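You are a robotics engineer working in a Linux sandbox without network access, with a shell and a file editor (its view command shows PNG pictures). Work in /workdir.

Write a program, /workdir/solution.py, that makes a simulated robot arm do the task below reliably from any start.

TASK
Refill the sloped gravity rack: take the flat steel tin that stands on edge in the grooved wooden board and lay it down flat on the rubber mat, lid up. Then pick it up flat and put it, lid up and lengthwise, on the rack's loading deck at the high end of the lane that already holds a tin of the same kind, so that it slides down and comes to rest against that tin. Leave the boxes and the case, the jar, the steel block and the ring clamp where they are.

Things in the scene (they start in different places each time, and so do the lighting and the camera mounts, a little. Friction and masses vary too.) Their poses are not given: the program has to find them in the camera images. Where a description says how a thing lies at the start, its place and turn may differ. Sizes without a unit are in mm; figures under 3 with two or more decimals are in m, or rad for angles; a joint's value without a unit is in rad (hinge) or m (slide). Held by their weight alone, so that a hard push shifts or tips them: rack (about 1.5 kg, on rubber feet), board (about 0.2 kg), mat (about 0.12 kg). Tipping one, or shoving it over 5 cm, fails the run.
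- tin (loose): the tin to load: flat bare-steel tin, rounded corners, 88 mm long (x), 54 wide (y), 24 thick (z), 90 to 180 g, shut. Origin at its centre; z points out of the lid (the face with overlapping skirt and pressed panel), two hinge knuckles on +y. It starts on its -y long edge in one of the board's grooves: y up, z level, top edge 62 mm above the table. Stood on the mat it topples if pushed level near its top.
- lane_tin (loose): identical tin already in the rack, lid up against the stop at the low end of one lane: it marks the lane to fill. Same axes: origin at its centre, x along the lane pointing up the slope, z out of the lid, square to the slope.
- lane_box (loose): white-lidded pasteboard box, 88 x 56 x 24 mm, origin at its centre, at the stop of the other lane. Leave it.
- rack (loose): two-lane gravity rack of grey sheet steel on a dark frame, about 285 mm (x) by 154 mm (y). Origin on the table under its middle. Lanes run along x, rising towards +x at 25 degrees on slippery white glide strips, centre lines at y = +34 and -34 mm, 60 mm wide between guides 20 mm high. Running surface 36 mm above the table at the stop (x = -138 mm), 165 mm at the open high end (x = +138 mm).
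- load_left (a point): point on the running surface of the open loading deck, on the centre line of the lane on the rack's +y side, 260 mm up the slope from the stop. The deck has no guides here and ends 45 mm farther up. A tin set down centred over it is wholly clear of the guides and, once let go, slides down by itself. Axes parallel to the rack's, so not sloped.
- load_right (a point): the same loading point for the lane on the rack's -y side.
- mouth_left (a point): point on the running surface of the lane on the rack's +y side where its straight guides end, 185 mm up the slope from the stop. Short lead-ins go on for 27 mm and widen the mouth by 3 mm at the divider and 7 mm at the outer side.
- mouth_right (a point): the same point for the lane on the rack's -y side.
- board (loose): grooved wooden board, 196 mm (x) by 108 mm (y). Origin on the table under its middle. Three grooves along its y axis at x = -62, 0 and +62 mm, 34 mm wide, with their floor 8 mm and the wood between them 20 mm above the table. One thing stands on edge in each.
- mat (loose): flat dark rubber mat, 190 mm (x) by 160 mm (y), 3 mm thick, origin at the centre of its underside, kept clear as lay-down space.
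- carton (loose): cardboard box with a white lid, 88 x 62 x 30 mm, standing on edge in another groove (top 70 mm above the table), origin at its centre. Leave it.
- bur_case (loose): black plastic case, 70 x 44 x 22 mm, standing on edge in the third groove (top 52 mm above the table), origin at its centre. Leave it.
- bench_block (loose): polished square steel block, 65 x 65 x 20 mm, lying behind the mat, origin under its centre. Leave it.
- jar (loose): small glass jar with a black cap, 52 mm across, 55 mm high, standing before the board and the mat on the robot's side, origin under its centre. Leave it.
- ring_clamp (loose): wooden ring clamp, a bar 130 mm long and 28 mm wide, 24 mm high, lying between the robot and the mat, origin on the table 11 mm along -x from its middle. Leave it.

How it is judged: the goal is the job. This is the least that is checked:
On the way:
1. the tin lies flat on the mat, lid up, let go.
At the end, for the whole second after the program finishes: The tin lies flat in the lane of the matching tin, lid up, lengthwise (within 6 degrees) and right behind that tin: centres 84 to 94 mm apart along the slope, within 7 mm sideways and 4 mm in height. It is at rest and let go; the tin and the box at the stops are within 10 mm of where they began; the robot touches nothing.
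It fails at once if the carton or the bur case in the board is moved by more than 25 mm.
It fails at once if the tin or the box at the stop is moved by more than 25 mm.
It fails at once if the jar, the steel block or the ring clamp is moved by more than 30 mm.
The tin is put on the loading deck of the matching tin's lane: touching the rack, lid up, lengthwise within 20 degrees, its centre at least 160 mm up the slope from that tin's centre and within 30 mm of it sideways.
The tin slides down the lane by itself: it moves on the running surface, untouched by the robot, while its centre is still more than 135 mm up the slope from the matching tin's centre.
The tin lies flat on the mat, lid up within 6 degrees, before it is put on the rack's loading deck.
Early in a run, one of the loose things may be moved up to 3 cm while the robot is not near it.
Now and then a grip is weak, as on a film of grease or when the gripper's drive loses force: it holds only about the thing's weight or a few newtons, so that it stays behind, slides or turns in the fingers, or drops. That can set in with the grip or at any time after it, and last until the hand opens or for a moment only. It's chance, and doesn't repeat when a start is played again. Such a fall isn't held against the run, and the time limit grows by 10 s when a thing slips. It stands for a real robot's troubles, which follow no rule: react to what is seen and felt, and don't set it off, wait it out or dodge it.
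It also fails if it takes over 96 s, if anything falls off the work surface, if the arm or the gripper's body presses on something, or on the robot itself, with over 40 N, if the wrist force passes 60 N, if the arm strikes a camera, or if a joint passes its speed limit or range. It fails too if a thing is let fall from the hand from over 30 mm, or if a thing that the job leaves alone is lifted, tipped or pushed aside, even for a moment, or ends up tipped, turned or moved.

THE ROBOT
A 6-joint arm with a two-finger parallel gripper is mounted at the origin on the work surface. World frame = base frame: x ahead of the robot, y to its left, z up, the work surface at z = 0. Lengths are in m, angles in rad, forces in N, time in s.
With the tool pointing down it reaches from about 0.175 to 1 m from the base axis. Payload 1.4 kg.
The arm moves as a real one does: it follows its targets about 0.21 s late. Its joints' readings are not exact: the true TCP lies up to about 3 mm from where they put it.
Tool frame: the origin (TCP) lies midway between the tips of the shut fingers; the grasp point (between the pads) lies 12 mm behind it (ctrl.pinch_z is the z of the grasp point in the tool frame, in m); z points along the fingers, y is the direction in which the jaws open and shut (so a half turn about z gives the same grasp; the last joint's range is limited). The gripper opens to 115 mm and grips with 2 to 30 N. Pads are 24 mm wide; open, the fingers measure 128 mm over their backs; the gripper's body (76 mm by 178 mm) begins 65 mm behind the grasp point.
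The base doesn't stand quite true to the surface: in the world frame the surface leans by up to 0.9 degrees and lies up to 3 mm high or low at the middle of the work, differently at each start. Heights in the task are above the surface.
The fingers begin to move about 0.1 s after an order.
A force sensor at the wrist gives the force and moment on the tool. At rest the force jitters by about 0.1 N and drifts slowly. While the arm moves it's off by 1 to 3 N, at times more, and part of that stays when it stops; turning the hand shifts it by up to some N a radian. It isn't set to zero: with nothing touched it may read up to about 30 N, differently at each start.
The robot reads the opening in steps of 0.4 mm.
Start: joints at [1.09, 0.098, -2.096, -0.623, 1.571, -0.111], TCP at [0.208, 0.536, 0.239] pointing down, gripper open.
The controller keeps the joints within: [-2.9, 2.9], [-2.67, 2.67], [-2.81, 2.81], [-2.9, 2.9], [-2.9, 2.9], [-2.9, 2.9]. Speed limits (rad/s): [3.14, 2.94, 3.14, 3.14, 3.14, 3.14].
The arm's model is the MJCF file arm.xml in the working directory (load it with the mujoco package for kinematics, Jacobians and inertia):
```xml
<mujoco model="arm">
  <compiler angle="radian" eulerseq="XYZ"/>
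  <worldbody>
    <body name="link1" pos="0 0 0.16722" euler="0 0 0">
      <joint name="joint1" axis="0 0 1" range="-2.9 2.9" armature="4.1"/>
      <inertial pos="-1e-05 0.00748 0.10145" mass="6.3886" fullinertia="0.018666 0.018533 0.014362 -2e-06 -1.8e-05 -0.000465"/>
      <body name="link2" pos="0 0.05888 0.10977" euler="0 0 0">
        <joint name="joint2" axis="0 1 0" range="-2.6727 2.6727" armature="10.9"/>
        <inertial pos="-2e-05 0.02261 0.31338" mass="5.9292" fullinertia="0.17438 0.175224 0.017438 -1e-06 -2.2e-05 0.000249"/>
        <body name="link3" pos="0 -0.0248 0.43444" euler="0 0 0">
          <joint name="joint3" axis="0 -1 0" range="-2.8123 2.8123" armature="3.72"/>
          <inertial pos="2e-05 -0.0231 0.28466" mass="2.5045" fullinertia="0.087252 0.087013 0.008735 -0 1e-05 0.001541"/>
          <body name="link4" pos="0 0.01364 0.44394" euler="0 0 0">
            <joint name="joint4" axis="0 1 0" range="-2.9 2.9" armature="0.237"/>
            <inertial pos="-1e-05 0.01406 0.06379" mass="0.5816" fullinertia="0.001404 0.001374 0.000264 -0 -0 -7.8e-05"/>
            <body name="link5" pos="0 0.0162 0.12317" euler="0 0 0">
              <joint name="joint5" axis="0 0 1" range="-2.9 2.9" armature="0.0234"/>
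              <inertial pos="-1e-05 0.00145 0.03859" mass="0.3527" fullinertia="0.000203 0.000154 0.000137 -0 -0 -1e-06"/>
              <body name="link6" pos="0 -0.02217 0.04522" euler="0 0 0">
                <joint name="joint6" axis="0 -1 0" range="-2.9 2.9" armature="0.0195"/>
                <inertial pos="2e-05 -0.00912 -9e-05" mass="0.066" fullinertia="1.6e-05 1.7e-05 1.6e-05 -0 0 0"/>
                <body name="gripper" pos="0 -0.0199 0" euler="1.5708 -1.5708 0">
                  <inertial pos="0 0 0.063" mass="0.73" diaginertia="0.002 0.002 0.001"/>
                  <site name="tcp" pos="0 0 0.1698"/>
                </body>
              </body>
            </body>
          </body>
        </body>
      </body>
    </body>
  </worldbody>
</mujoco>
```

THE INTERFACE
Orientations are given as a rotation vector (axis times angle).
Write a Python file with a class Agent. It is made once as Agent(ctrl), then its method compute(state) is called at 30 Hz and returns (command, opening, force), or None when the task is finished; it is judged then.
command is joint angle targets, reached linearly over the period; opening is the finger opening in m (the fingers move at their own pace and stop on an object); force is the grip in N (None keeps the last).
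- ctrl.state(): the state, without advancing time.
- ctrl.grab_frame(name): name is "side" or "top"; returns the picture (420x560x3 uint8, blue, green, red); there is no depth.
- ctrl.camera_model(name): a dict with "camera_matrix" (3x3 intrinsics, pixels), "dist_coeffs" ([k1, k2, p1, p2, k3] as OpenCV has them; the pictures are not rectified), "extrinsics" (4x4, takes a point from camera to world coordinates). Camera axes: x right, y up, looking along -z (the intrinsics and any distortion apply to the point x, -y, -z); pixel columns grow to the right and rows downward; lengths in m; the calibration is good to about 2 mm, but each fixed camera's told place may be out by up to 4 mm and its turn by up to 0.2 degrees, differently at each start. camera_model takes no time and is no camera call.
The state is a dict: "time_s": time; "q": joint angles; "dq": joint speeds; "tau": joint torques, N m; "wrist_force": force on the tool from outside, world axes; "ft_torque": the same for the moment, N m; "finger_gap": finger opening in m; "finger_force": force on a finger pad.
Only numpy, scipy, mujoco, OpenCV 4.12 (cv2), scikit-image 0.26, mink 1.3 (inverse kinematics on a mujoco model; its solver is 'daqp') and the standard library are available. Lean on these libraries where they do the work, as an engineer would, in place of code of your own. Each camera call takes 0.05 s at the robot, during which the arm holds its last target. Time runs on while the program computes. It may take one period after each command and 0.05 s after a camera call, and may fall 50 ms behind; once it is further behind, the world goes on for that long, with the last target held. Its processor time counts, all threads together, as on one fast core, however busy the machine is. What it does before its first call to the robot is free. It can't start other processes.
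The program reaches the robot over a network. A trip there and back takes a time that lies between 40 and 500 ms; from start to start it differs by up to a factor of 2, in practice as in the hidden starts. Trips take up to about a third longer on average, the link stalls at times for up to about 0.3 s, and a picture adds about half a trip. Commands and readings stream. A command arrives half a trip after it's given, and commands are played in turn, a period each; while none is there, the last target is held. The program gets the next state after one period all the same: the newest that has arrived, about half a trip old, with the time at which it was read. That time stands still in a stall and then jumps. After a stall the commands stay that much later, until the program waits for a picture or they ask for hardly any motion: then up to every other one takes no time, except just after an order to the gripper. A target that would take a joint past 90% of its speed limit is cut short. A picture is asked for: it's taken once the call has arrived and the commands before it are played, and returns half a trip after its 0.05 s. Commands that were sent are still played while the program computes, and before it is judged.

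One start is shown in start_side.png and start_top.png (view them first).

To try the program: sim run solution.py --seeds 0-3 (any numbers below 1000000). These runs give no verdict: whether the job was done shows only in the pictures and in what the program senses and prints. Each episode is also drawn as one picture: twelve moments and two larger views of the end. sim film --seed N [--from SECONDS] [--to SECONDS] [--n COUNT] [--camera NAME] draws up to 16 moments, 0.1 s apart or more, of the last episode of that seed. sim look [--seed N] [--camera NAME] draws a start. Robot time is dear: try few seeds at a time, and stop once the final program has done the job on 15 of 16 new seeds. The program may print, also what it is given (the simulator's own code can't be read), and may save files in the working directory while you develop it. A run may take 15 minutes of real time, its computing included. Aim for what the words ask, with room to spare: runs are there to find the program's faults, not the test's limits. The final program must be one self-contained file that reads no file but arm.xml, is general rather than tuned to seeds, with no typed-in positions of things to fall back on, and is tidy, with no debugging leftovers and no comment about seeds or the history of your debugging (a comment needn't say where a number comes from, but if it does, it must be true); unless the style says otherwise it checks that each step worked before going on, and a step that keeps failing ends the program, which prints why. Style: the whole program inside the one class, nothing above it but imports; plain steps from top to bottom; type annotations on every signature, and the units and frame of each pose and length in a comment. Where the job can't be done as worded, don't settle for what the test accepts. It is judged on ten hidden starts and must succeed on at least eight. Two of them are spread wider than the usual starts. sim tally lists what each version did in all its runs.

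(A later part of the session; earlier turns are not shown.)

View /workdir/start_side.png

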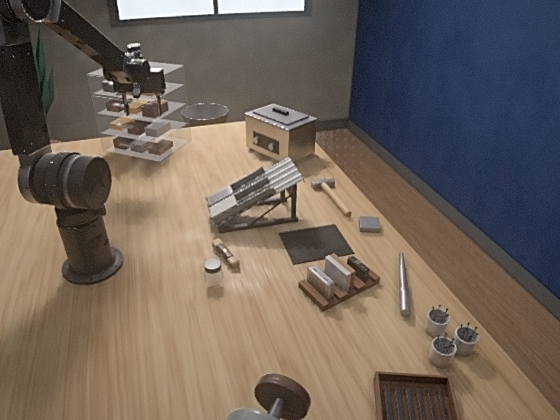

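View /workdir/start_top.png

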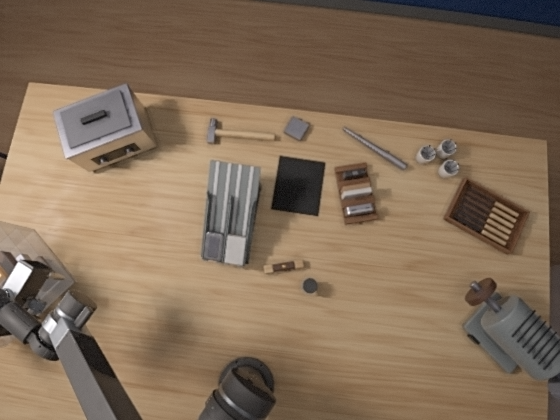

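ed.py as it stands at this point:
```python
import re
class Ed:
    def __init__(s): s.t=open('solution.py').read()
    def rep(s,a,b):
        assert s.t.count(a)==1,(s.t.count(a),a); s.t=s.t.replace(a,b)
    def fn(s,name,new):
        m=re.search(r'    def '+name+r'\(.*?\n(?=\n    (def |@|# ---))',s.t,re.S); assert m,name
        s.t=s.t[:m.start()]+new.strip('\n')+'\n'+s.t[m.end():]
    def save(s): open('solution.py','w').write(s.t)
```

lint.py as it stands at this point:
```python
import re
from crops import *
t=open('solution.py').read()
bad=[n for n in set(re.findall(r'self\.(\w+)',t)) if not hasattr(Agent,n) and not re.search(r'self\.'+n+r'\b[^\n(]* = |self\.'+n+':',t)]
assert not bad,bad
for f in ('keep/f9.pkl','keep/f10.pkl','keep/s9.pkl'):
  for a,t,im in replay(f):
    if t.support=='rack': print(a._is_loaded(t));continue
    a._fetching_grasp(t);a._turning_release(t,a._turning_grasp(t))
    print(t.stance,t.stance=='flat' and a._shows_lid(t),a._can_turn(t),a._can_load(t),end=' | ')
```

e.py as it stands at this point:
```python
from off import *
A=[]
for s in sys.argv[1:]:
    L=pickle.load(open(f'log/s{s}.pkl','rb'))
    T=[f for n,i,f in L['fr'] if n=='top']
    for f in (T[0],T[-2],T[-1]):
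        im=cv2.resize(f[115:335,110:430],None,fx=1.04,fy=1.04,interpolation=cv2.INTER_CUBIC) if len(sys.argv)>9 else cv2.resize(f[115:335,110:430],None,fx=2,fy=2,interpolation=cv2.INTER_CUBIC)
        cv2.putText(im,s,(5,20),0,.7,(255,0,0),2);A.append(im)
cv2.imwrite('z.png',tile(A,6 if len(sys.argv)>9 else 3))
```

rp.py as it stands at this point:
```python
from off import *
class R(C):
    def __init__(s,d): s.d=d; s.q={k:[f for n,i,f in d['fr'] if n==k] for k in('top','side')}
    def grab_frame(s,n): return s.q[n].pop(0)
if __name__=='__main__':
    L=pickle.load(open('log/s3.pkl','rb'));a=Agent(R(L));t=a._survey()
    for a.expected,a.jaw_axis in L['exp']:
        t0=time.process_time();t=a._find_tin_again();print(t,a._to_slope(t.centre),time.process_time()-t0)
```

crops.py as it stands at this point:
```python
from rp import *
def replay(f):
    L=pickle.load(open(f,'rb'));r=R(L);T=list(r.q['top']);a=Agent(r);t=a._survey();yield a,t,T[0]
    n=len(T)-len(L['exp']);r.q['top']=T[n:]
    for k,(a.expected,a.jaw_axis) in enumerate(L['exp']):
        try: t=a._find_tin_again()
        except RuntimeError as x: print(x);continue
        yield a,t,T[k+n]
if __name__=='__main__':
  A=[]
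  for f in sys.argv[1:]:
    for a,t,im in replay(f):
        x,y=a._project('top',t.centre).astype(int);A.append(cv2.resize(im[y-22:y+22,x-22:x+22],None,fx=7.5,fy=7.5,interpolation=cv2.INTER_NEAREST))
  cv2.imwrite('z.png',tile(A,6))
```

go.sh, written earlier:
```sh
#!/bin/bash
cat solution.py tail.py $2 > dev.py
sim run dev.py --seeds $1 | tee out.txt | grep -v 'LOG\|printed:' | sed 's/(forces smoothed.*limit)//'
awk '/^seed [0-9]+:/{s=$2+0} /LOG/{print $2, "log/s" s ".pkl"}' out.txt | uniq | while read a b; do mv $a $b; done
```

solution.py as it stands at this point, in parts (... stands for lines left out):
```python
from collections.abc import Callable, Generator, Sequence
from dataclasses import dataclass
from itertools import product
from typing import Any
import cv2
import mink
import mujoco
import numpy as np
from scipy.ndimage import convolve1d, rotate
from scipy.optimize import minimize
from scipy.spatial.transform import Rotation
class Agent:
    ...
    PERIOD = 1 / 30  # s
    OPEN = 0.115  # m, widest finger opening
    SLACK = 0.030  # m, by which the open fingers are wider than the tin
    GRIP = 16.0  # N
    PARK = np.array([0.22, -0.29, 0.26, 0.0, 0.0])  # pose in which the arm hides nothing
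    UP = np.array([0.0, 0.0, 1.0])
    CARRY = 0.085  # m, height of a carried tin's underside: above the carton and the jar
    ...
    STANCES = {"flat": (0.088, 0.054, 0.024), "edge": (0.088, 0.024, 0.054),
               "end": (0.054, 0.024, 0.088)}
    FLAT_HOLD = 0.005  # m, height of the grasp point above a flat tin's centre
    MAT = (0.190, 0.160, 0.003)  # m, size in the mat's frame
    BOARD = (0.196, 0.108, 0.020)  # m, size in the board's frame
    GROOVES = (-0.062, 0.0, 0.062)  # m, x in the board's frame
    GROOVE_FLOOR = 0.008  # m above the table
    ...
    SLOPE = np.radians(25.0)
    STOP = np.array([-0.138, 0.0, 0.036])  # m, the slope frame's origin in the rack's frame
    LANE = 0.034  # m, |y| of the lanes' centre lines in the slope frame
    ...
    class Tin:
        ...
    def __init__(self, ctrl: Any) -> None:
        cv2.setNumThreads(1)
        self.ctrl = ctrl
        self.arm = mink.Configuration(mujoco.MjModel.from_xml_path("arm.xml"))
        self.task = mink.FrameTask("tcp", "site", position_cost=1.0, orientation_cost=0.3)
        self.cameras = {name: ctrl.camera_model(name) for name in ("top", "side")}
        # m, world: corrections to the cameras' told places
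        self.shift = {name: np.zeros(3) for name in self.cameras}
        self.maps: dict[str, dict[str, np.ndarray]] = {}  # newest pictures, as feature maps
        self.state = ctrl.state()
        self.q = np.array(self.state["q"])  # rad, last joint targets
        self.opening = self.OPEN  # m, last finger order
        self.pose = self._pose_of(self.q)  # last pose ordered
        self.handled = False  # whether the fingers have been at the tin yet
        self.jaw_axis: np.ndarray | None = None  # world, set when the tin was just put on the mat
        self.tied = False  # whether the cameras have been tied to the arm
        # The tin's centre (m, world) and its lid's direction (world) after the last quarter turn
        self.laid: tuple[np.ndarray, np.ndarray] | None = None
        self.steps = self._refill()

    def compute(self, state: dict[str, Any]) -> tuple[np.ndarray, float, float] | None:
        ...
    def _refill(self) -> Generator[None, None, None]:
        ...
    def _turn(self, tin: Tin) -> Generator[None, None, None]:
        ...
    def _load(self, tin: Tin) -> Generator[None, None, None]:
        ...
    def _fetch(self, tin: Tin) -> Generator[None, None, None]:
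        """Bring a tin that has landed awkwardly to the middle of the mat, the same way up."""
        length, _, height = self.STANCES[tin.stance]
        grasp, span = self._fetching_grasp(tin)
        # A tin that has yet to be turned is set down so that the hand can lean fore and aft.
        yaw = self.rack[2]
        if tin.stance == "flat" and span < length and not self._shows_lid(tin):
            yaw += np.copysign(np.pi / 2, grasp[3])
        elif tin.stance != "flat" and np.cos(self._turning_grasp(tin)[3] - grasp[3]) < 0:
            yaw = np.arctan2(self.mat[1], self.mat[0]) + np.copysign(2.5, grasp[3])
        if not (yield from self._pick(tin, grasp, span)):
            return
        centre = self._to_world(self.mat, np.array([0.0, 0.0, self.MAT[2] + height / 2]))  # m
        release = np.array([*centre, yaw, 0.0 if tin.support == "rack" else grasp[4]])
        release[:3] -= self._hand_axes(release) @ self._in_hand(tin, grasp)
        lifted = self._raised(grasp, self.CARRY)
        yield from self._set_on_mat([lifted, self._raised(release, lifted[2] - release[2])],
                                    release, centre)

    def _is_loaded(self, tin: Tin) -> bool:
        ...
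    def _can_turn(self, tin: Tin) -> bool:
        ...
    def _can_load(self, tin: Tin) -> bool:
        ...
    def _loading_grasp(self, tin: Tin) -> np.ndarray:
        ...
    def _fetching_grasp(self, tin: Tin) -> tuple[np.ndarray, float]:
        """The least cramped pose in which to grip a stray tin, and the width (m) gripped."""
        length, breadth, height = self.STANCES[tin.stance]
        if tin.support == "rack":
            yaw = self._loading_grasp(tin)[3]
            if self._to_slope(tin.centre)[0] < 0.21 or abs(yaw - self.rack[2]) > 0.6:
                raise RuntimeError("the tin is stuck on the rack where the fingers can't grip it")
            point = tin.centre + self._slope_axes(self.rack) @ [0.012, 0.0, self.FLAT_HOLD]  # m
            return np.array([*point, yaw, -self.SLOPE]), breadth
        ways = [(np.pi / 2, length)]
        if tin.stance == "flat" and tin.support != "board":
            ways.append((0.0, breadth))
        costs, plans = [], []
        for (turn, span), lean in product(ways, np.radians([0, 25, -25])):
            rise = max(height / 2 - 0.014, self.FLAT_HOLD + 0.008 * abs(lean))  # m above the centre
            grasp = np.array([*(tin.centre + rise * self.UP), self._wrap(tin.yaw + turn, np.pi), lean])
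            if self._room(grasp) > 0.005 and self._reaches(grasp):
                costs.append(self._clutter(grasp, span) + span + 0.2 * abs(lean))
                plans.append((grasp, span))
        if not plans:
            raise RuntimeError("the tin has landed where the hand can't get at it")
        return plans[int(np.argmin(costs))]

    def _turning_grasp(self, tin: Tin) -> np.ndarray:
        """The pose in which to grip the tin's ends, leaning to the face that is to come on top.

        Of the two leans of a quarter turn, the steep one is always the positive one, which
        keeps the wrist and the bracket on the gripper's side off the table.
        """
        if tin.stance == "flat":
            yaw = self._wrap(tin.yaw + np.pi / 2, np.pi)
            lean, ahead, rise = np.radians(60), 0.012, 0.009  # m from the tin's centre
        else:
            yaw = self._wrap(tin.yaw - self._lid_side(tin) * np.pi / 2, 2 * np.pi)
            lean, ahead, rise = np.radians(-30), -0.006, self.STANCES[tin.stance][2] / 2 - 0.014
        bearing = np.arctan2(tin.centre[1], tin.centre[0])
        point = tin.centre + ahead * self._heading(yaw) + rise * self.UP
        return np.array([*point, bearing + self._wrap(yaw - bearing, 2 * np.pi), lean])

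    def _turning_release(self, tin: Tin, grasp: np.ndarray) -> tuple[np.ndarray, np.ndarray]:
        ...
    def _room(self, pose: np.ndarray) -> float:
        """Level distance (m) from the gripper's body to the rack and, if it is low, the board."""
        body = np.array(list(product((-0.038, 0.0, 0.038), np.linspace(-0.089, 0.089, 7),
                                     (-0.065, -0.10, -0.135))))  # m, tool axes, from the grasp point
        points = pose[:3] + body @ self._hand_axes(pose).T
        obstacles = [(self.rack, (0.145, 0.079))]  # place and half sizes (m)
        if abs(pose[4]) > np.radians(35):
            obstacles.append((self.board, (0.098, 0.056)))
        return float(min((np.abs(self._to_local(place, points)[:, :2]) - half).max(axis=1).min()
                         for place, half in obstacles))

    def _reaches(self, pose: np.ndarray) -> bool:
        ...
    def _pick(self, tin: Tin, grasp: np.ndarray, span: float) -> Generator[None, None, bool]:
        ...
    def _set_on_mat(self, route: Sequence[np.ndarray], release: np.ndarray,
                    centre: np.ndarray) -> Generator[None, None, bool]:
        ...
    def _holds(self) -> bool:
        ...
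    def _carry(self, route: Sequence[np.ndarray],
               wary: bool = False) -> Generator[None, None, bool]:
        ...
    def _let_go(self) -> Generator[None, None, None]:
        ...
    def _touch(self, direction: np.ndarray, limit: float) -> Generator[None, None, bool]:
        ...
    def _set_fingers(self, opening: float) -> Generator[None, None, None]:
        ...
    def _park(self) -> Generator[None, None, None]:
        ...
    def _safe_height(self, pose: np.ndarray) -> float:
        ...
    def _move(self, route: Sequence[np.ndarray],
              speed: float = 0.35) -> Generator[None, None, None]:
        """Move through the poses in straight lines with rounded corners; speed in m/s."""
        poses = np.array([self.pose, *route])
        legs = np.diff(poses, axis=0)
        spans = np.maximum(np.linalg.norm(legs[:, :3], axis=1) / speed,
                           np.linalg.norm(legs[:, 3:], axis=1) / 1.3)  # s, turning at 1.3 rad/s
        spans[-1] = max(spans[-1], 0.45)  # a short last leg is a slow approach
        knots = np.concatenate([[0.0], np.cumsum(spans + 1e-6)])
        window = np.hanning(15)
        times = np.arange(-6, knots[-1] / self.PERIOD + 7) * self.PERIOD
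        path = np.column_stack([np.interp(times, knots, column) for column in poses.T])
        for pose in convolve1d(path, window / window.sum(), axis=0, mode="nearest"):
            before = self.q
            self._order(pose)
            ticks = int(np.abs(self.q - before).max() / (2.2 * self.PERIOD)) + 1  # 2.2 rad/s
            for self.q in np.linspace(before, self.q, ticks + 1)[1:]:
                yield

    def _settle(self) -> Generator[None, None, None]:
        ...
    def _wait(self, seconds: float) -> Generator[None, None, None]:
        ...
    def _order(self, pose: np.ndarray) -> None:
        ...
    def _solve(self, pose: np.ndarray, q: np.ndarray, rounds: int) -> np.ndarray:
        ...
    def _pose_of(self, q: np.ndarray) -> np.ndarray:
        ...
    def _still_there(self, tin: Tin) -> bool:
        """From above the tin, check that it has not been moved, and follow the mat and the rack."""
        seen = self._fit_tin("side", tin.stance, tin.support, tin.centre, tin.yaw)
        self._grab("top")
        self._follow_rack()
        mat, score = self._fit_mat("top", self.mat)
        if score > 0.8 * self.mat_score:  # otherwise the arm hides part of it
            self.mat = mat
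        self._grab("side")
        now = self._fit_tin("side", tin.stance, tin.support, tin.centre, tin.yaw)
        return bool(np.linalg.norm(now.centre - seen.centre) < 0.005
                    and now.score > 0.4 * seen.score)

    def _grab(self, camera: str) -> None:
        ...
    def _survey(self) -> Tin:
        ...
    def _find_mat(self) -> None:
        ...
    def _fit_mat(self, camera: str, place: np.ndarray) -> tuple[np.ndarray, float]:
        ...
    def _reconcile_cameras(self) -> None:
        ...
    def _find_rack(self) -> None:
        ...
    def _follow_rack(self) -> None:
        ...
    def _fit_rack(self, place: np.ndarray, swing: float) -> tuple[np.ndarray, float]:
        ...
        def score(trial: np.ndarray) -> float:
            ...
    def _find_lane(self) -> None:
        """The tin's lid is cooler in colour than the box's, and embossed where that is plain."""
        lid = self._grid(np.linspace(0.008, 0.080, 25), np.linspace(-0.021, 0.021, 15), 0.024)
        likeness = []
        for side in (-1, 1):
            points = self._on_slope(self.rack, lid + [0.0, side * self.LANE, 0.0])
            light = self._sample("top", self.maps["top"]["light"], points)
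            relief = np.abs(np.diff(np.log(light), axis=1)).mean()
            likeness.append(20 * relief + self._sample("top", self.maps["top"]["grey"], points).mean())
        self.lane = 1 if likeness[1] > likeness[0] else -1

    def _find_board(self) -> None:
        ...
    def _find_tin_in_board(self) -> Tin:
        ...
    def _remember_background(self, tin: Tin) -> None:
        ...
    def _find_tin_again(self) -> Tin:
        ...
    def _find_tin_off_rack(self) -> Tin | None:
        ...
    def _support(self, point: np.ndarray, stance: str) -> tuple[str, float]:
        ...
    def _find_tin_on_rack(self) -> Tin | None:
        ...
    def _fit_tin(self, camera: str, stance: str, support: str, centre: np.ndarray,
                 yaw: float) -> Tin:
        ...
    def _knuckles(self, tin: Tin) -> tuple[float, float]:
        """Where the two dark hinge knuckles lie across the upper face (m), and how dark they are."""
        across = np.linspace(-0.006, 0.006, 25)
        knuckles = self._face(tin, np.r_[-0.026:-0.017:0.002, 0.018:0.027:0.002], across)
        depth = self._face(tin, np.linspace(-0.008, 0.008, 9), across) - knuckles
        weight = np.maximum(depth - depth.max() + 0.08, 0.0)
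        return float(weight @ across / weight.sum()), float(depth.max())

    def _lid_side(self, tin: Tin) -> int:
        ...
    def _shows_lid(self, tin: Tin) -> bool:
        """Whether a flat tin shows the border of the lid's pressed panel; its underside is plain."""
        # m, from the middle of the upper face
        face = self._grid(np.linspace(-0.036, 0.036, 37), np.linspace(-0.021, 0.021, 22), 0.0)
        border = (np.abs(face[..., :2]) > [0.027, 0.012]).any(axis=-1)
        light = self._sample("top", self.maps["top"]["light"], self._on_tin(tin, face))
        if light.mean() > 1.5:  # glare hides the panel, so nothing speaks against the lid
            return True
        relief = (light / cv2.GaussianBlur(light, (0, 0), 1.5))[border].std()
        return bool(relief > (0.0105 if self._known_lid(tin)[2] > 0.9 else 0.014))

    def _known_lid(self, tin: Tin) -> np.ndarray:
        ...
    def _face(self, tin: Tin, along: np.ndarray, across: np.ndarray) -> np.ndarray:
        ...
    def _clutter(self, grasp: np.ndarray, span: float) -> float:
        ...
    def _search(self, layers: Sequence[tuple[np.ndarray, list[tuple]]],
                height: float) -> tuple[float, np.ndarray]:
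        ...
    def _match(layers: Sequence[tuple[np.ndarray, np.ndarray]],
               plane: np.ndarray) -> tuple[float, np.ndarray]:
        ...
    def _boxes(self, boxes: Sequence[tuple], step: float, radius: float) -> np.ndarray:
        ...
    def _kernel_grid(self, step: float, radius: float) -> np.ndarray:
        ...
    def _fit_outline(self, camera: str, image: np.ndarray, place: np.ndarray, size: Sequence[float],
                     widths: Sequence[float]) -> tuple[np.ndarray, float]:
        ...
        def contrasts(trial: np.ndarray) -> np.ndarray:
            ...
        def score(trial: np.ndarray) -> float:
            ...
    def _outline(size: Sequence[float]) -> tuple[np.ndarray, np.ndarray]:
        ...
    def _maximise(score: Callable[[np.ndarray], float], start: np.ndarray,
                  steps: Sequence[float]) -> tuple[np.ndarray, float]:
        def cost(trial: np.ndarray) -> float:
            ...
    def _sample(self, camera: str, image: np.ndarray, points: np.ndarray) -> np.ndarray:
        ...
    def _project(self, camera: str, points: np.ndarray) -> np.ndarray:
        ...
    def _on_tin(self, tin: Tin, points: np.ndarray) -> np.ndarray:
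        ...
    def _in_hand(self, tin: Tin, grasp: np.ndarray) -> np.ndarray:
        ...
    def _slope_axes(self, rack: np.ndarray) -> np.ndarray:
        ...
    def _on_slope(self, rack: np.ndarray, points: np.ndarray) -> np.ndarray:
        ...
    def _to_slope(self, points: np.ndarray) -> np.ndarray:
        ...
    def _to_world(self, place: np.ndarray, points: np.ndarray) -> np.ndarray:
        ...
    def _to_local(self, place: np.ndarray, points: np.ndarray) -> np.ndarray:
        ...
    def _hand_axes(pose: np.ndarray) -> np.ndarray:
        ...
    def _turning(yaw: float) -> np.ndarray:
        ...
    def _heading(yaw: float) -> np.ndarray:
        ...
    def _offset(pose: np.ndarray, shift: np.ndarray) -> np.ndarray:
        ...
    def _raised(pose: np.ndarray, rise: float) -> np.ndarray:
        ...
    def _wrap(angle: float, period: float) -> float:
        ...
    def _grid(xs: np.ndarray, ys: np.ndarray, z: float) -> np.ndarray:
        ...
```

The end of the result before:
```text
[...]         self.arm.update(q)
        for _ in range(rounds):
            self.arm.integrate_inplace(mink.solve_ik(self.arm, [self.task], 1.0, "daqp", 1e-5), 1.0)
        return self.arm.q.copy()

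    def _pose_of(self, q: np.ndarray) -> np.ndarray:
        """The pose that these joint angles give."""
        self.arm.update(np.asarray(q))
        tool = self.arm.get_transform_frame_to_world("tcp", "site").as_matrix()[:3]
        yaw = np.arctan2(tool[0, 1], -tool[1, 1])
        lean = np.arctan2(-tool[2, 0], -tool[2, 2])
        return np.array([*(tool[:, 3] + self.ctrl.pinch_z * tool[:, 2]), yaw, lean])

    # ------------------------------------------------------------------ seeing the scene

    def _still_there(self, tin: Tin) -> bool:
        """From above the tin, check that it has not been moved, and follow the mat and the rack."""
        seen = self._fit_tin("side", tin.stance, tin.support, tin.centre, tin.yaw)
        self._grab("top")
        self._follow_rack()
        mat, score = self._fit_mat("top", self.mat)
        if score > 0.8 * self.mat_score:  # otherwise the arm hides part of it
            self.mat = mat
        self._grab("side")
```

```bash
cd /workdir; python - <<'E'
from ed import Ed
e=Ed()
e.rep('''            grasp = np.array([*(tin.centre + rise * self.UP), self._wrap(tin.yaw + turn, np.pi), lean])
''','''            yaw = self._wrap(tin.yaw + turn, np.pi)
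            grasp = self._raised(np.array([*tin.centre, yaw, lean]), rise)
''')
e.rep("# m, tool axes, from the grasp point","# m from the grasp point, tool axes")
e.rep("        body = np.array(list(","        # m from the grasp point, tool axes\n        body = np.array(list(")
e.rep("))))  # m from the grasp point, tool axes","))))")
e.rep('''            likeness.append(20 * relief + self._sample("top", self.maps["top"]["grey"], points).mean())
''','''            grey = self._sample("top", self.maps["top"]["grey"], points).mean()
            likeness.append(20 * relief + grey)
''')
e.rep("        lid = self._grid(","        # m, slope frame, from a lane's centre line\n        lid = self._grid(")
e.rep("Where the two dark hinge knuckles","Where the two hinge knuckles")
e.rep("Whether a flat tin shows the border of the lid's pressed panel; its underside is plain.","Whether a flat tin shows the border of the lid's panel; its underside is plain.")
e.rep('''        return bool(np.linalg.norm(now.centre - seen.centre) < 0.005
                    and now.score > 0.4 * seen.score)
''','''        if np.linalg.norm(now.centre - seen.centre) < 0.005 and now.score > 0.4 * seen.score:
            return True
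        # If a second survey found it in the same place, it is the arm that alters its looks.
        confirmed = self.doubted is not None and np.linalg.norm(tin.centre - self.doubted) < 0.004
        self.doubted = tin.centre
        return bool(confirmed)
''')
e.rep('''        self.jaw_axis: np''','''        self.doubted: np.ndarray | None = None  # m, world: a centre that failed the second look
        self.jaw_axis: np''')
e.rep('''            for self.q in np.linspace(before, self.q, ticks + 1)[1:]:
''','''            for q in np.linspace(before, self.q, ticks + 1)[1:]:
                self.q = q
''')
e.rep("yaw = self._wrap(tin.yaw - self._lid_side(tin) * np.pi / 2, 2 * np.pi)","yaw = tin.yaw - self._lid_side(tin) * np.pi / 2")
e.rep("centre = self._to_world(self.mat, np.array([0.0, 0.0, self.MAT[2] + height / 2]))  # m","centre = np.append(self.mat[:2], self.MAT[2] + height / 2)  # m, world")
e.save()
E
python lint.py >/dev/null && ./go.sh 100-107; python e.py $(seq 100 107) 107
```

View /workdir/z.png

```text
seed 100: ran (41.28 s, 1.08 s of it while the program computed)
  peaks : {'wrist_N': 18.25, 'joint_speed': 0.53}
    2.9 s: turn the tin onto the mat
       touch True depth 16.1 of 36 peak 6.6 gap 87.8 ff 16.0
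       tin flat mat [ 0.1 -0.  -0. ] yaw 89.4 score 0.43 cal [1.4 4.9] rim 1.130
    20.3 s: load the tin into its lane
       touch False depth 5.0 of 5 peak 0.5 gap 83.9 ff 0.0
       touch True depth 17.0 of 30 peak 7.3 gap 54.1 ff 16.0
       tin flat rack [134.  30.  12.] yaw 0.0 score 1.28 cal [0. 0.] rim 0.976
    Done: the tin rests behind the matching tin.
seed 101: ran (41.8 s, 1.03 s of it while the program computed)
  peaks : {'wrist_N': 13.72, 'joint_speed': 0.59}
    2.9 s: turn the tin onto the mat
       touch True depth 19.2 of 36 peak 6.8 gap 87.8 ff 16.0
       tin flat mat [-2.5  0.1 -0. ] yaw 89.6 score 0.42 cal [-0.1 -2.4] rim 1.049
    21.2 s: load the tin into its lane
       touch False depth 5.0 of 5 peak 0.3 gap 83.9 ff 0.0
       touch True depth 18.2 of 30 peak 6.2 gap 54.1 ff 16.0
       tin flat rack [132. -28.  12.] yaw 0.0 score 1.48 cal [0. 0.] rim 0.958
    Done: the tin rests behind the matching tin.
seed 102: ran (43.25 s, 1.02 s of it while the program computed)
  peaks : {'wrist_N': 13.22, 'joint_speed': 0.52}
    2.9 s: turn the tin onto the mat
       touch True depth 22.7 of 36 peak 7.6 gap 87.8 ff 16.8
       tin flat mat [-1.4  0.2 -0. ] yaw 89.7 score 0.47 cal [-0.5 -3. ] rim 1.081
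    23.1 s: load the tin into its lane
       touch False depth 5.0 of 5 peak 0.4 gap 83.9 ff 0.0
       touch True depth 13.1 of 30 peak 5.8 gap 54.1 ff 16.0
       tin flat rack [132. -30.  12.] yaw 0.0 score 1.36 cal [0. 0.] rim 0.967
    Done: the tin rests behind the matching tin.
seed 103: ran (60.41 s, 0.92 s of it while the program computed)
  peaks : {'wrist_N': 32.98, 'joint_speed': 0.64}
    2.9 s: turn the tin onto the mat
       touch True depth 19.8 of 36 peak 8.7 gap 87.8 ff 16.0
       tin flat mat [-5.3 12.  -0. ] yaw 90.6 score 0.32 cal [0. 0.] rim 1.213
    22.4 s: bring the tin to the middle of the mat
       touch False depth 5.0 of 5 peak 0.2 gap 83.9 ff 0.0
       touch True depth 19.3 of 36 peak 9.9 gap 54.1 ff 16.0
       tin flat mat [11.2  1.  -0. ] yaw -179.8 score 0.41 cal [  1.  -11.5] rim 1.392
    39.6 s: load the tin into its lane
       touch False depth 5.0 of 5 peak 0.3 gap 83.9 ff 0.0
       touch True depth 15.2 of 30 peak 7.1 gap 54.1 ff 16.0
       tin flat rack [132. -28.  12.] yaw 0.0 score 1.57 cal [0. 0.] rim 1.125
    Done: the tin rests behind the matching tin.
seed 104: ran (48.06 s, 1.36 s of it while the program computed)
  peaks : {'wrist_N': 13.75, 'joint_speed': 0.51}
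    3.0 s: turn the tin onto the mat
       touch True depth 13.8 of 36 peak 7.3 gap 87.8 ff 16.0
       tin flat mat [-5.8  1.5 -0. ] yaw 89.7 score 0.36 cal [0.  0.1] rim 1.208
    18.8 s: load the tin into its lane
       touch False depth 5.0 of 5 peak 0.2 gap 83.9 ff 0.0
    The grip is weak: letting go.
       tin flat mat [-4.7  1.8 -5.2] yaw 90.0 score 0.41 cal [0. 0.] rim 1.205
    28.6 s: load the tin into its lane
       touch False depth 5.0 of 5 peak 0.3 gap 83.9 ff 0.0
       touch True depth 16.6 of 30 peak 3.3 gap 54.1 ff 16.0
       tin flat rack [134.  28.  12.] yaw 0.0 score 1.50 cal [0. 0.] rim 1.066
    Done: the tin rests behind the matching tin.
seed 105: ran (5.98 s, 0.65 s of it while the program computed)
  peaks : {'wrist_N': 1.15, 'joint_speed': 0.51}
    Gave up: the board is not to be seen.
seed 106: ran (39.31 s, 0.97 s of it while the program computed)
  peaks : {'wrist_N': 13.92, 'joint_speed': 0.51}
    2.9 s: turn the tin onto the mat
       touch True depth 18.5 of 36 peak 7.3 gap 87.8 ff 16.0
       tin flat mat [-1.2  0.1 -0. ] yaw 89.5 score 0.44 cal [0.1 0.6] rim 1.132
    20.2 s: load the tin into its lane
       touch False depth 5.0 of 5 peak 0.4 gap 83.9 ff 0.0
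       touch True depth 12.1 of 30 peak 8.4 gap 54.1 ff 16.0
       tin flat rack [132. -32.  12.] yaw 0.0 score 1.33 cal [0. 0.] rim 1.021
    Done: the tin rests behind the matching tin.
seed 107: ran (42.01 s, 1.04 s of it while the program computed)
  peaks : {'wrist_N': 18.52, 'joint_speed': 0.5}
    2.9 s: turn the tin onto the mat
       touch True depth 15.4 of 36 peak 8.3 gap 87.8 ff 16.0
       tin flat mat [-1.2 -0.  -0. ] yaw 89.9 score 0.44 cal [-0.1  3.9] rim 1.028
    20.8 s: load the tin into its lane
       touch False depth 5.0 of 5 peak 0.3 gap 83.9 ff 0.0
       touch True depth 19.7 of 30 peak 7.5 gap 54.1 ff 16.0
       tin flat rack [132. -28.  12.] yaw 0.0 score 1.55 cal [0. 0.] rim 0.925
    Done: the tin rests behind the matching tin.
seed 100 drawn, picture: /workdir/pics/film_36_100.png
seed 101 drawn, picture: /workdir/pics/film_36_101.png
seed 102 drawn, picture: /workdir/pics/film_36_102.png
seed 103 drawn, picture: /workdir/pics/film_36_103.png
seed 104 drawn, picture: /workdir/pics/film_36_104.png
seed 105 drawn, picture: /workdir/pics/film_36_105.png
seed 106 drawn, picture: /workdir/pics/film_36_106.png
seed 107 drawn, picture: /workdir/pics/film_36_107.png
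8 run
Traceback (most recent call last):
  File "/workdir/e.py", line 6, in <module>
    for f in (T[0],T[-2],T[-1]):
                   ~^^^^
IndexError: list index out of range
```

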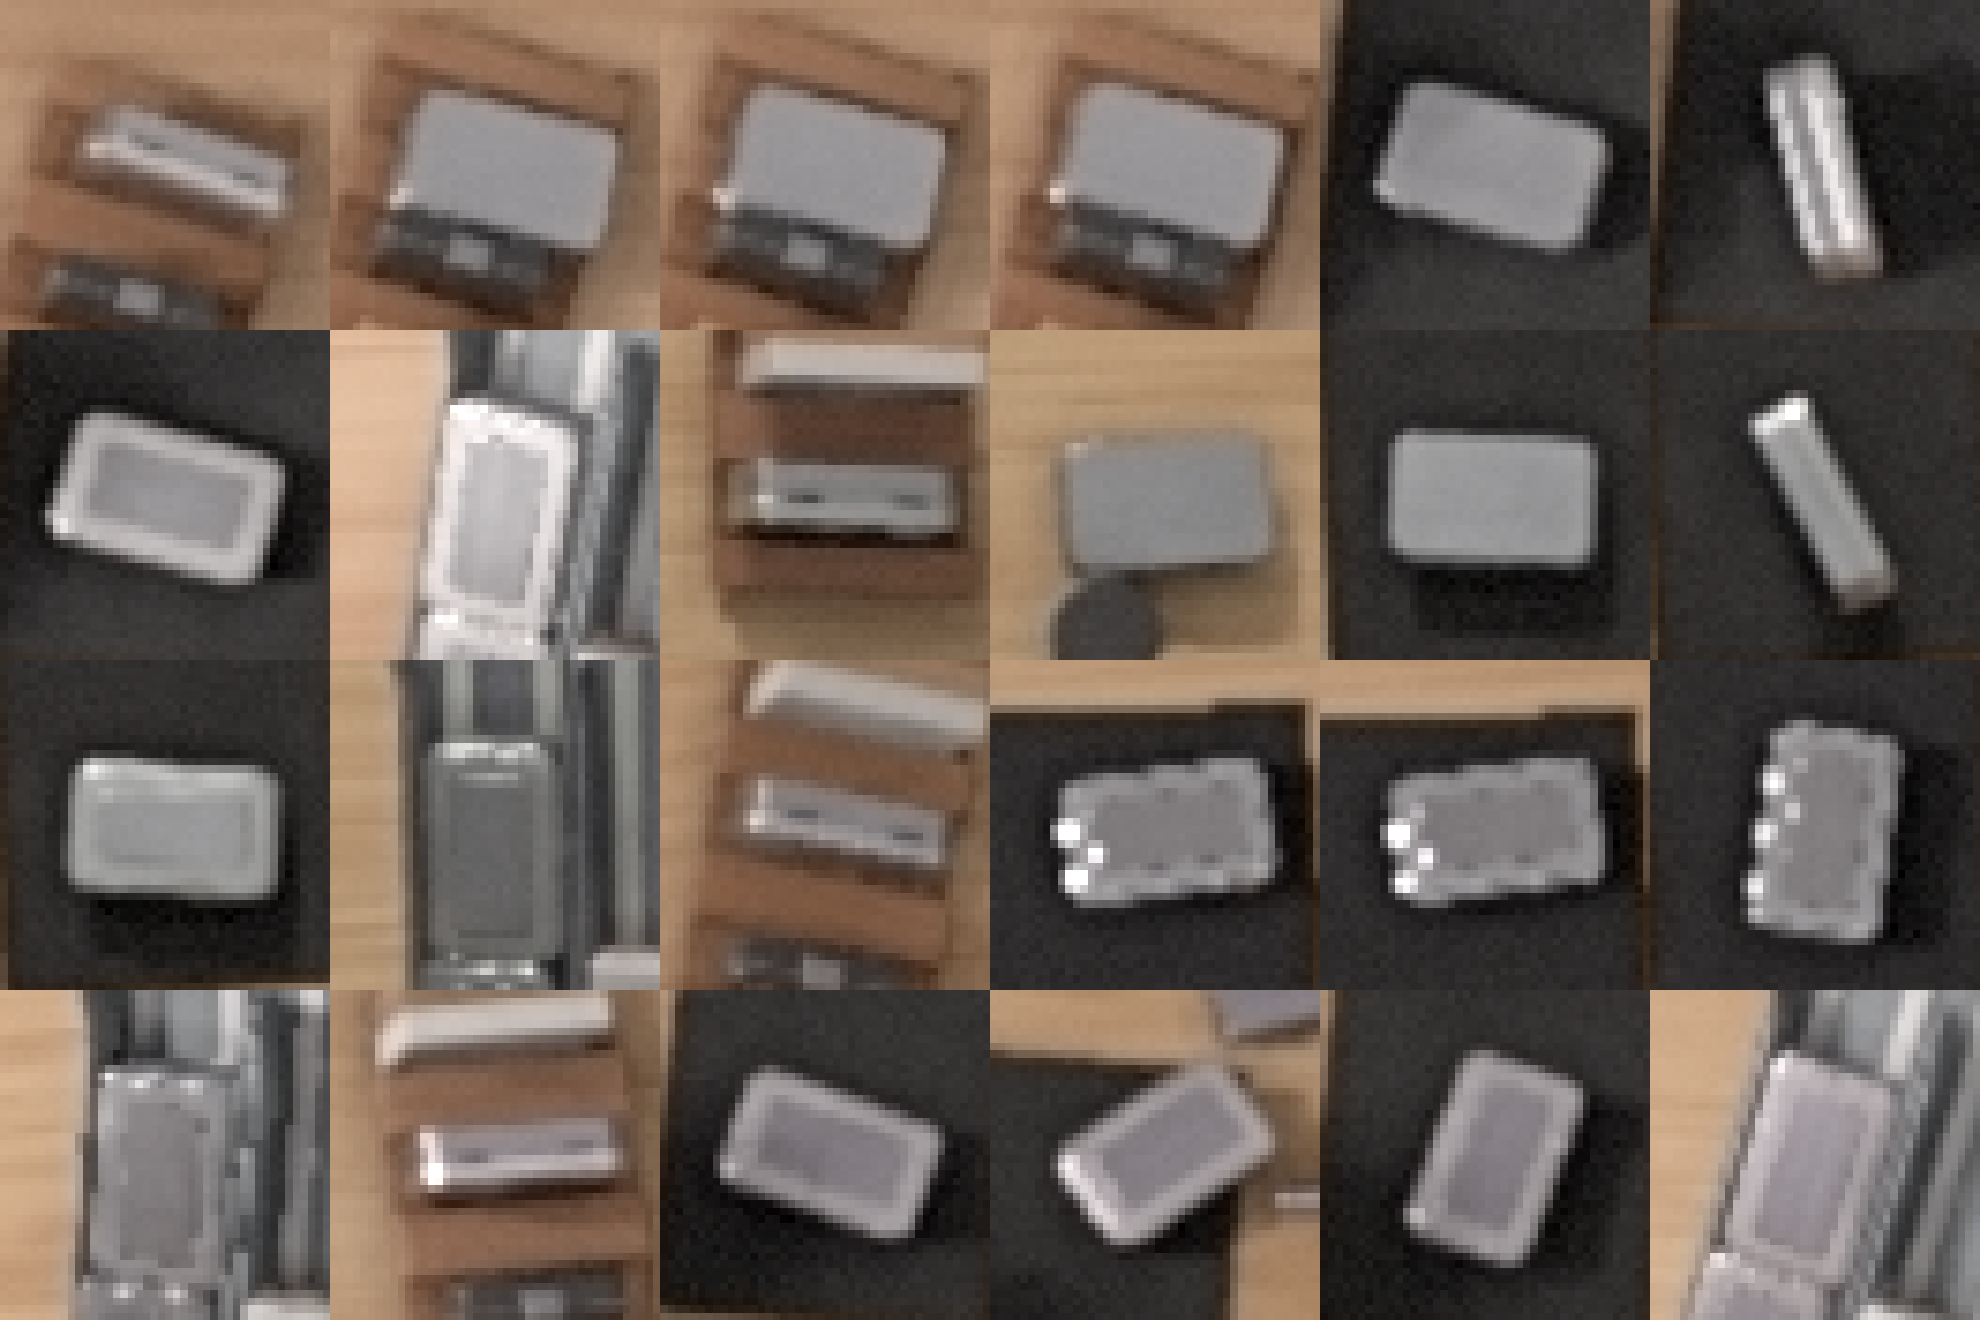

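```bash
cd /workdir; cp log/s10?.pkl keep/; python - <<'E'
from rp import *
A=[]
for s in (105,103):
    L=pickle.load(open(f'log/s{s}.pkl','rb'));a=Agent(R(L))
    try: a._survey()
    except RuntimeError as x: print(x)
    print(a.shift,a.mat)
    A+=[L['fr'][0][2],L['fr'][1][2],cv2.cvtColor((a.maps['top']['ruddy']*255).astype(np.uint8),8) if s==105 else L['fr'][3][2]]
    F=np.array([x['wrist_force'] for x in L['st']]);F-=np.median(F,0);n=np.linalg.norm(F,axis=1);print([round(x['time_s'],1) for x,m in zip(L['st'],n) if m>8][::3])
cv2.imwrite('z.png',tile(A,3))
E
```

View /workdir/z.png

```text
the board is not to be seen
{'top': array([-0.0009, -0.0017,  0.    ]), 'side': array([0.0033, 0.0069, 0.    ])} [ 0.6375 -0.1114  0.0438]
[]
{'top': array([-0.0025, -0.    ,  0.    ]), 'side': array([0.0034, 0.0025, 0.    ])} [ 0.5785 -0.0553  0.0432]
[8.6, 19.2, 19.3, 19.4, 19.5, 36.3, 36.4, 36.5, 36.6, 36.7, 53.5, 53.7, 53.7, 53.9]
```

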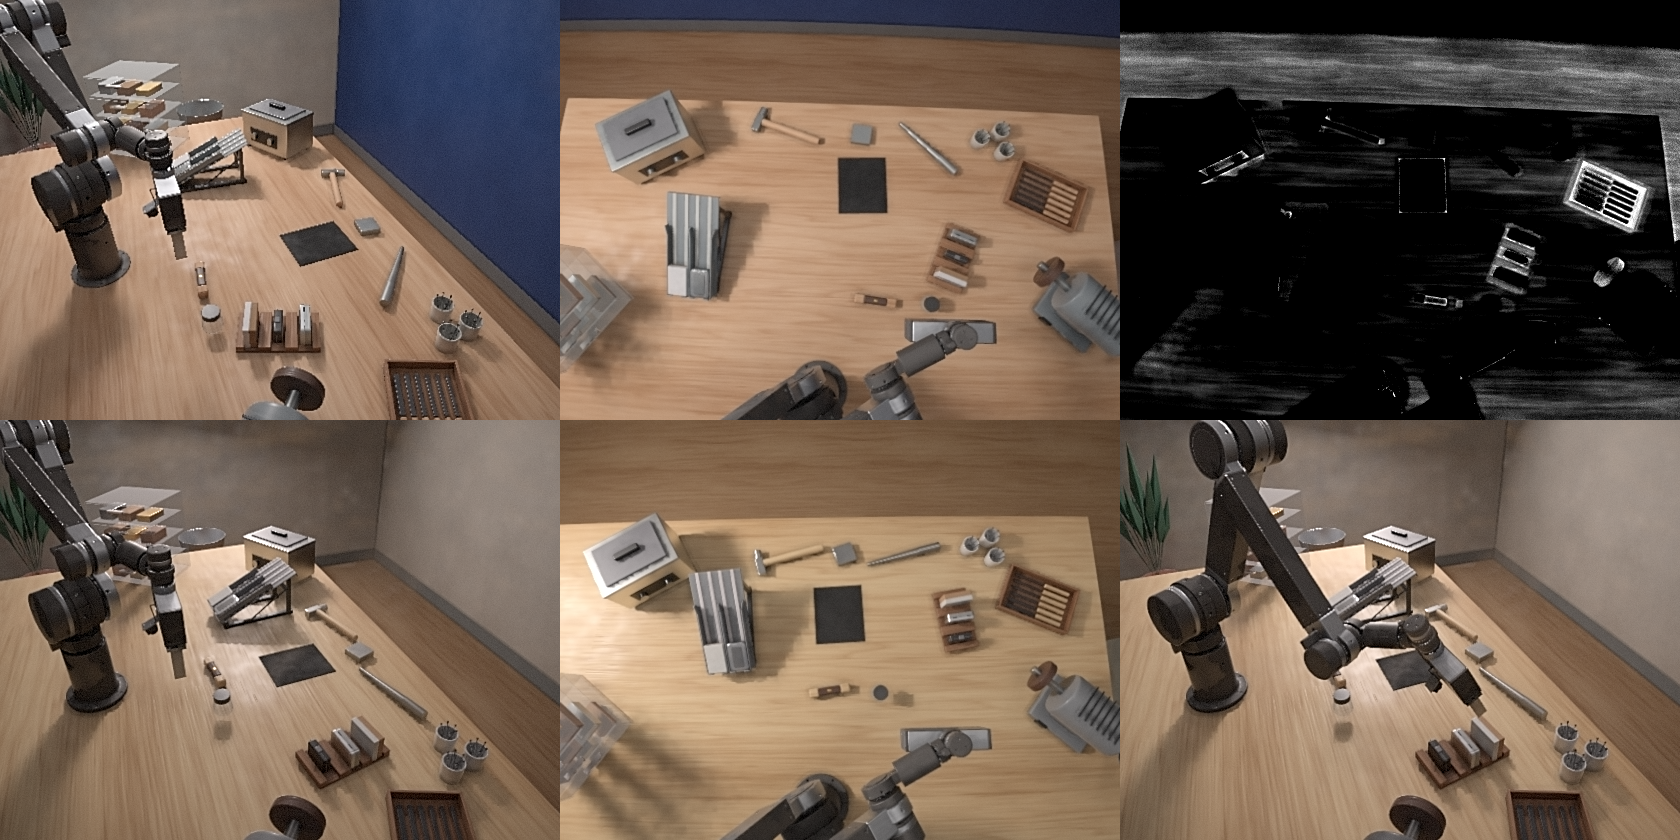

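```bash
cd /workdir; cat > gc.py <<'E'
from crops import *
A=[];D=[]
for n in 'd0 d1 d2 d4 s6 s7 s8 s9 f10 d11 s100 s101 s102 s103 s104 s106 s107'.split():
    k=0
    for a,t,im in replay(f'keep/{n}.pkl'):
        if k==0: s0=a.shift['top'].copy();im0=im
        k+=1
    tr=a.shift['top'].copy();D.append((n,s0,tr))
    g=a._grid(np.arange(.06,-.06,-.0005),np.arange(.12,-.12,-.0005),.36)+[.22,-.29,0]
    v=a._sample('top',im0,g).copy();v[::8,[62,240,418]]=(0,0,255);v[[120],::8]=(0,0,255);A.append(v)
pickle.dump(D,open('truth.pkl','wb'))
cv2.imwrite('z.png',tile(A,4))
E
mv gc.py gcal.py; python gcal.py
```

View /workdir/z.png

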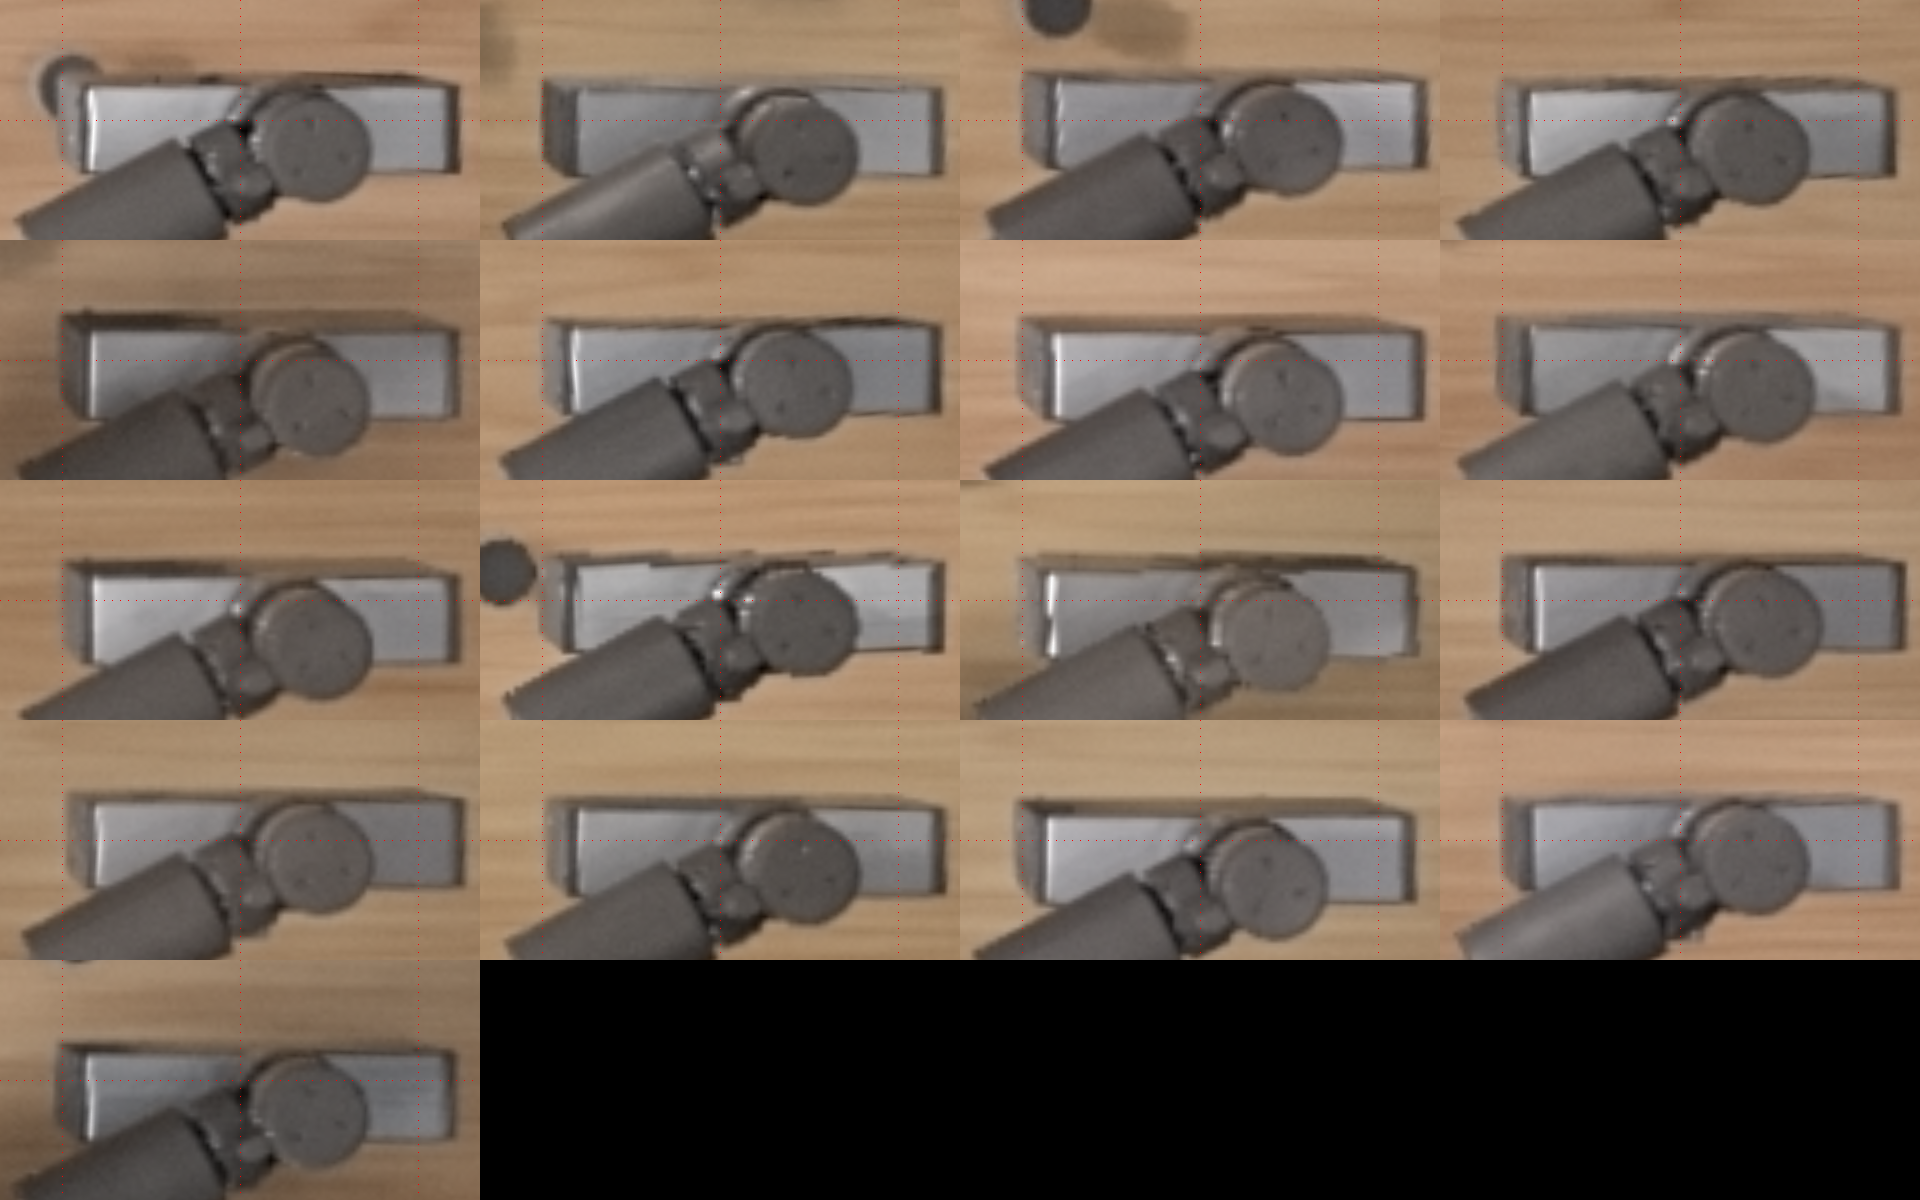

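```bash
cd /workdir; python - <<'E'
from rp import *
D=pickle.load(open('truth.pkl','rb'));O=[]
for n,s0,tr in D:
    L=pickle.load(open(f'keep/{n}.pkl','rb'));a=Agent(R(L));a._grab('top')
    p,sc=a._fit_outline('top',a.maps['top']['steel'],a.PARK[[0,1,3]],(.042,.168,.415),(.012,.004))
    e=(a.PARK[:2]-p[:2])*1e3;O.append([*e,*s0[:2]*1e3,tr[1]*1e3])
    print(n,np.round(O[-1],1),round(sc,2),round(p[2],3))
O=np.array(O);print('y: grip',(O[:,1]-O[:,4]).mean(),(O[:,1]-O[:,4]).std(),'mat',(O[:,3]-O[:,4]).std(),'x',(O[:,0]-O[:,2]).mean(),(O[:,0]-O[:,2]).std(),O.std(0))
print(np.linalg.lstsq(np.c_[O[:,[1,3]],O[:,0]*0+1],O[:,4])[:2])
E
cat > bd.py <<'E'
from rp import *
import glob
A=[]
for f in [f'data/s{i}.pkl' for i in range(12)]+sorted(glob.glob('keep/s10?.pkl')):
    d=pickle.load(open(f,'rb'));a=Agent(C(d) if 'top' in d else R(d));a._grab('top');top=a.maps['top']
    bg=cv2.medianBlur((top['light']*128).clip(0,255).astype(np.uint8),81)/np.float32(128)
    dusk=np.clip((1-top['light']/bg)/.3,0,1)
    wood=np.clip(top['ruddy']+.5*dusk,0,1)*(top['grey']<.3);things=(top['grey']>.4).astype(np.float32)
    lay=[(wood, [(x, 0.022, 0.10, 0.5) for x in (-0.088, -0.031, 0.031, 0.088)]),(things, [(x, 0.03, 0.08, 0.5) for x in a.GROOVES]+[(x,.014,.08,-.5) for x in(-.031,.031)]),(wood + things, [(0, 0.27, 0.17, -2.0)])]
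    s,p=a._search(lay,.03)
    m=np.ones(wood.shape,np.float32);cv2.circle(m,a._project('top',np.r_[p[:2],.03]).astype(int),42,0,-1)
    s2,_=a._search([(x*m,b) for x,b in lay],.03)
    b,e=a._fit_outline('top',wood.astype(np.float32),p,(.196,.108,.014),(.008,.004))
    b1,e=a._fit_outline('top',top['ruddy'],p,(.196,.108,.014),(.008,.004))
    a.board=b;t=a._find_tin_in_board()
    print(f,round(s,2),round(s2,2),[(round(1e3*((a._to_local(q,t.centre)[0]+.031)%.062-.031)),round(np.degrees(t.yaw-q[2])-90)) for q in(p,b,b1)],round(t.score,2))
E
python bd.py
```

```text
d0 [-3.4 -2.6 -2.2  0.1 -2.2] 0.26 0.005
d1 [ 4.3 -5.1  3.2 -3.  -7.5] 0.19 0.01
d2 [-1.3  0.   1.  -0.4 -2.6] 0.24 0.007
d4 [ 0.4 -4.4 -0.3 -1.2 -4. ] 0.21 0.013
s6 [ 0.4 -1.3  1.9  0.8 -1.6] 0.21 0.0
s7 [ 0.3 -0.8 -1.5  0.6 -2.2] 0.27 0.011
s8 [ 2.1  2.8 -0.2 -1.2  2.2] 0.25 0.009
s9 [-4.4 -2.5 -4.9  0.4 -2.6] 0.23 0.007
f10 [-1.4 -2.4 -2.9  1.4 -3.8] 0.23 -0.003
d11 [ 3.9 -0.2  2.2 -0.8 -2.3] 0.23 0.005
s100 [ 1.   3.8 -0.8 -0.2  4.7] 0.21 0.015
s101 [ 0.  -1.8 -0.2 -1.3 -3.7] 0.21 0.009
s102 [-2.6 -2.3 -0.5 -3.4 -6.4] 0.21 0.002
s103 [ -0.2  -7.8  -2.5  -0.  -11.5] 0.2 0.005
s104 [ 2.  -3.1 -0.3 -1.2 -1.1] 0.23 0.004
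s106 [ 0.4  1.6 -0.1 -1.2 -0.6] 0.23 0.005
s107 [ 1.8  1.4 -2.4 -0.7  3.2] 0.22 0.009
y: grip 1.0296485052878408 1.7045025644615757 mat 3.697357117861124 x 0.8076393090604042 1.7082197038284297 [2.2779 2.8412 1.9637 1.2105 3.7427]
(array([ 1.174 ,  0.3851, -0.5239]), array([40.888]))
data/s0.pkl 1.5 0.49 [(-4, -2), (-11, -1), (-10, 0)] 0.33
data/s1.pkl 1.63 0.47 [(0, -6), (-1, -2), (3, -2)] 0.28
data/s2.pkl 1.62 0.49 [(-3, 1), (1, 0), (0, 1)] 0.35
data/s3.pkl 1.66 0.52 [(0, 3), (-1, 3), (-2, 2)] 0.39
data/s4.pkl 1.5 0.49 [(-3, -2), (-4, -7), (-6, 0)] 0.41
data/s5.pkl 1.69 0.54 [(1, 1), (1, 2), (1, 1)] 0.29
data/s6.pkl 1.36 0.43 [(-3, 5), (-4, 2), (-2, 2)] 0.32
data/s7.pkl 1.68 0.45 [(-3, 0), (-2, 2), (-2, 1)] 0.37
data/s8.pkl 1.55 0.48 [(-1, -1), (-1, -1), (-1, 0)] 0.4
data/s9.pkl 1.47 0.49 [(3, -1), (0, 4), (3, 2)] 0.37
data/s10.pkl 1.41 0.44 [(-5, -3), (-2, 3), (-2, 2)] 0.35
data/s11.pkl 1.66 0.54 [(-1, 0), (-2, 1), (-6, 1)] 0.4
keep/s100.pkl 1.58 0.4 [(1, 0), (1, -1), (2, -1)] 0.45
keep/s101.pkl 1.54 0.48 [(-1, -1), (-10, 2), (-8, 1)] 0.35
keep/s102.pkl 1.45 0.45 [(-3, 4), (-4, 3), (-1, 2)] 0.24
keep/s103.pkl 1.55 0.51 [(-3, 2), (-3, -3), (1, -1)] 0.29
keep/s104.pkl 1.6 0.49 [(0, 1), (-2, -1), (1, 0)] 0.38
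keep/s105.pkl 1.25 0.54 [(2, -2), (-2, 3), (-1, 1)] 0.26
keep/s106.pkl 1.5 0.5 [(-4, -2), (-7, -5), (0, -3)] 0.39
keep/s107.pkl 1.68 0.47 [(-1, 6), (0, 2), (-1, 2)] 0.36
```

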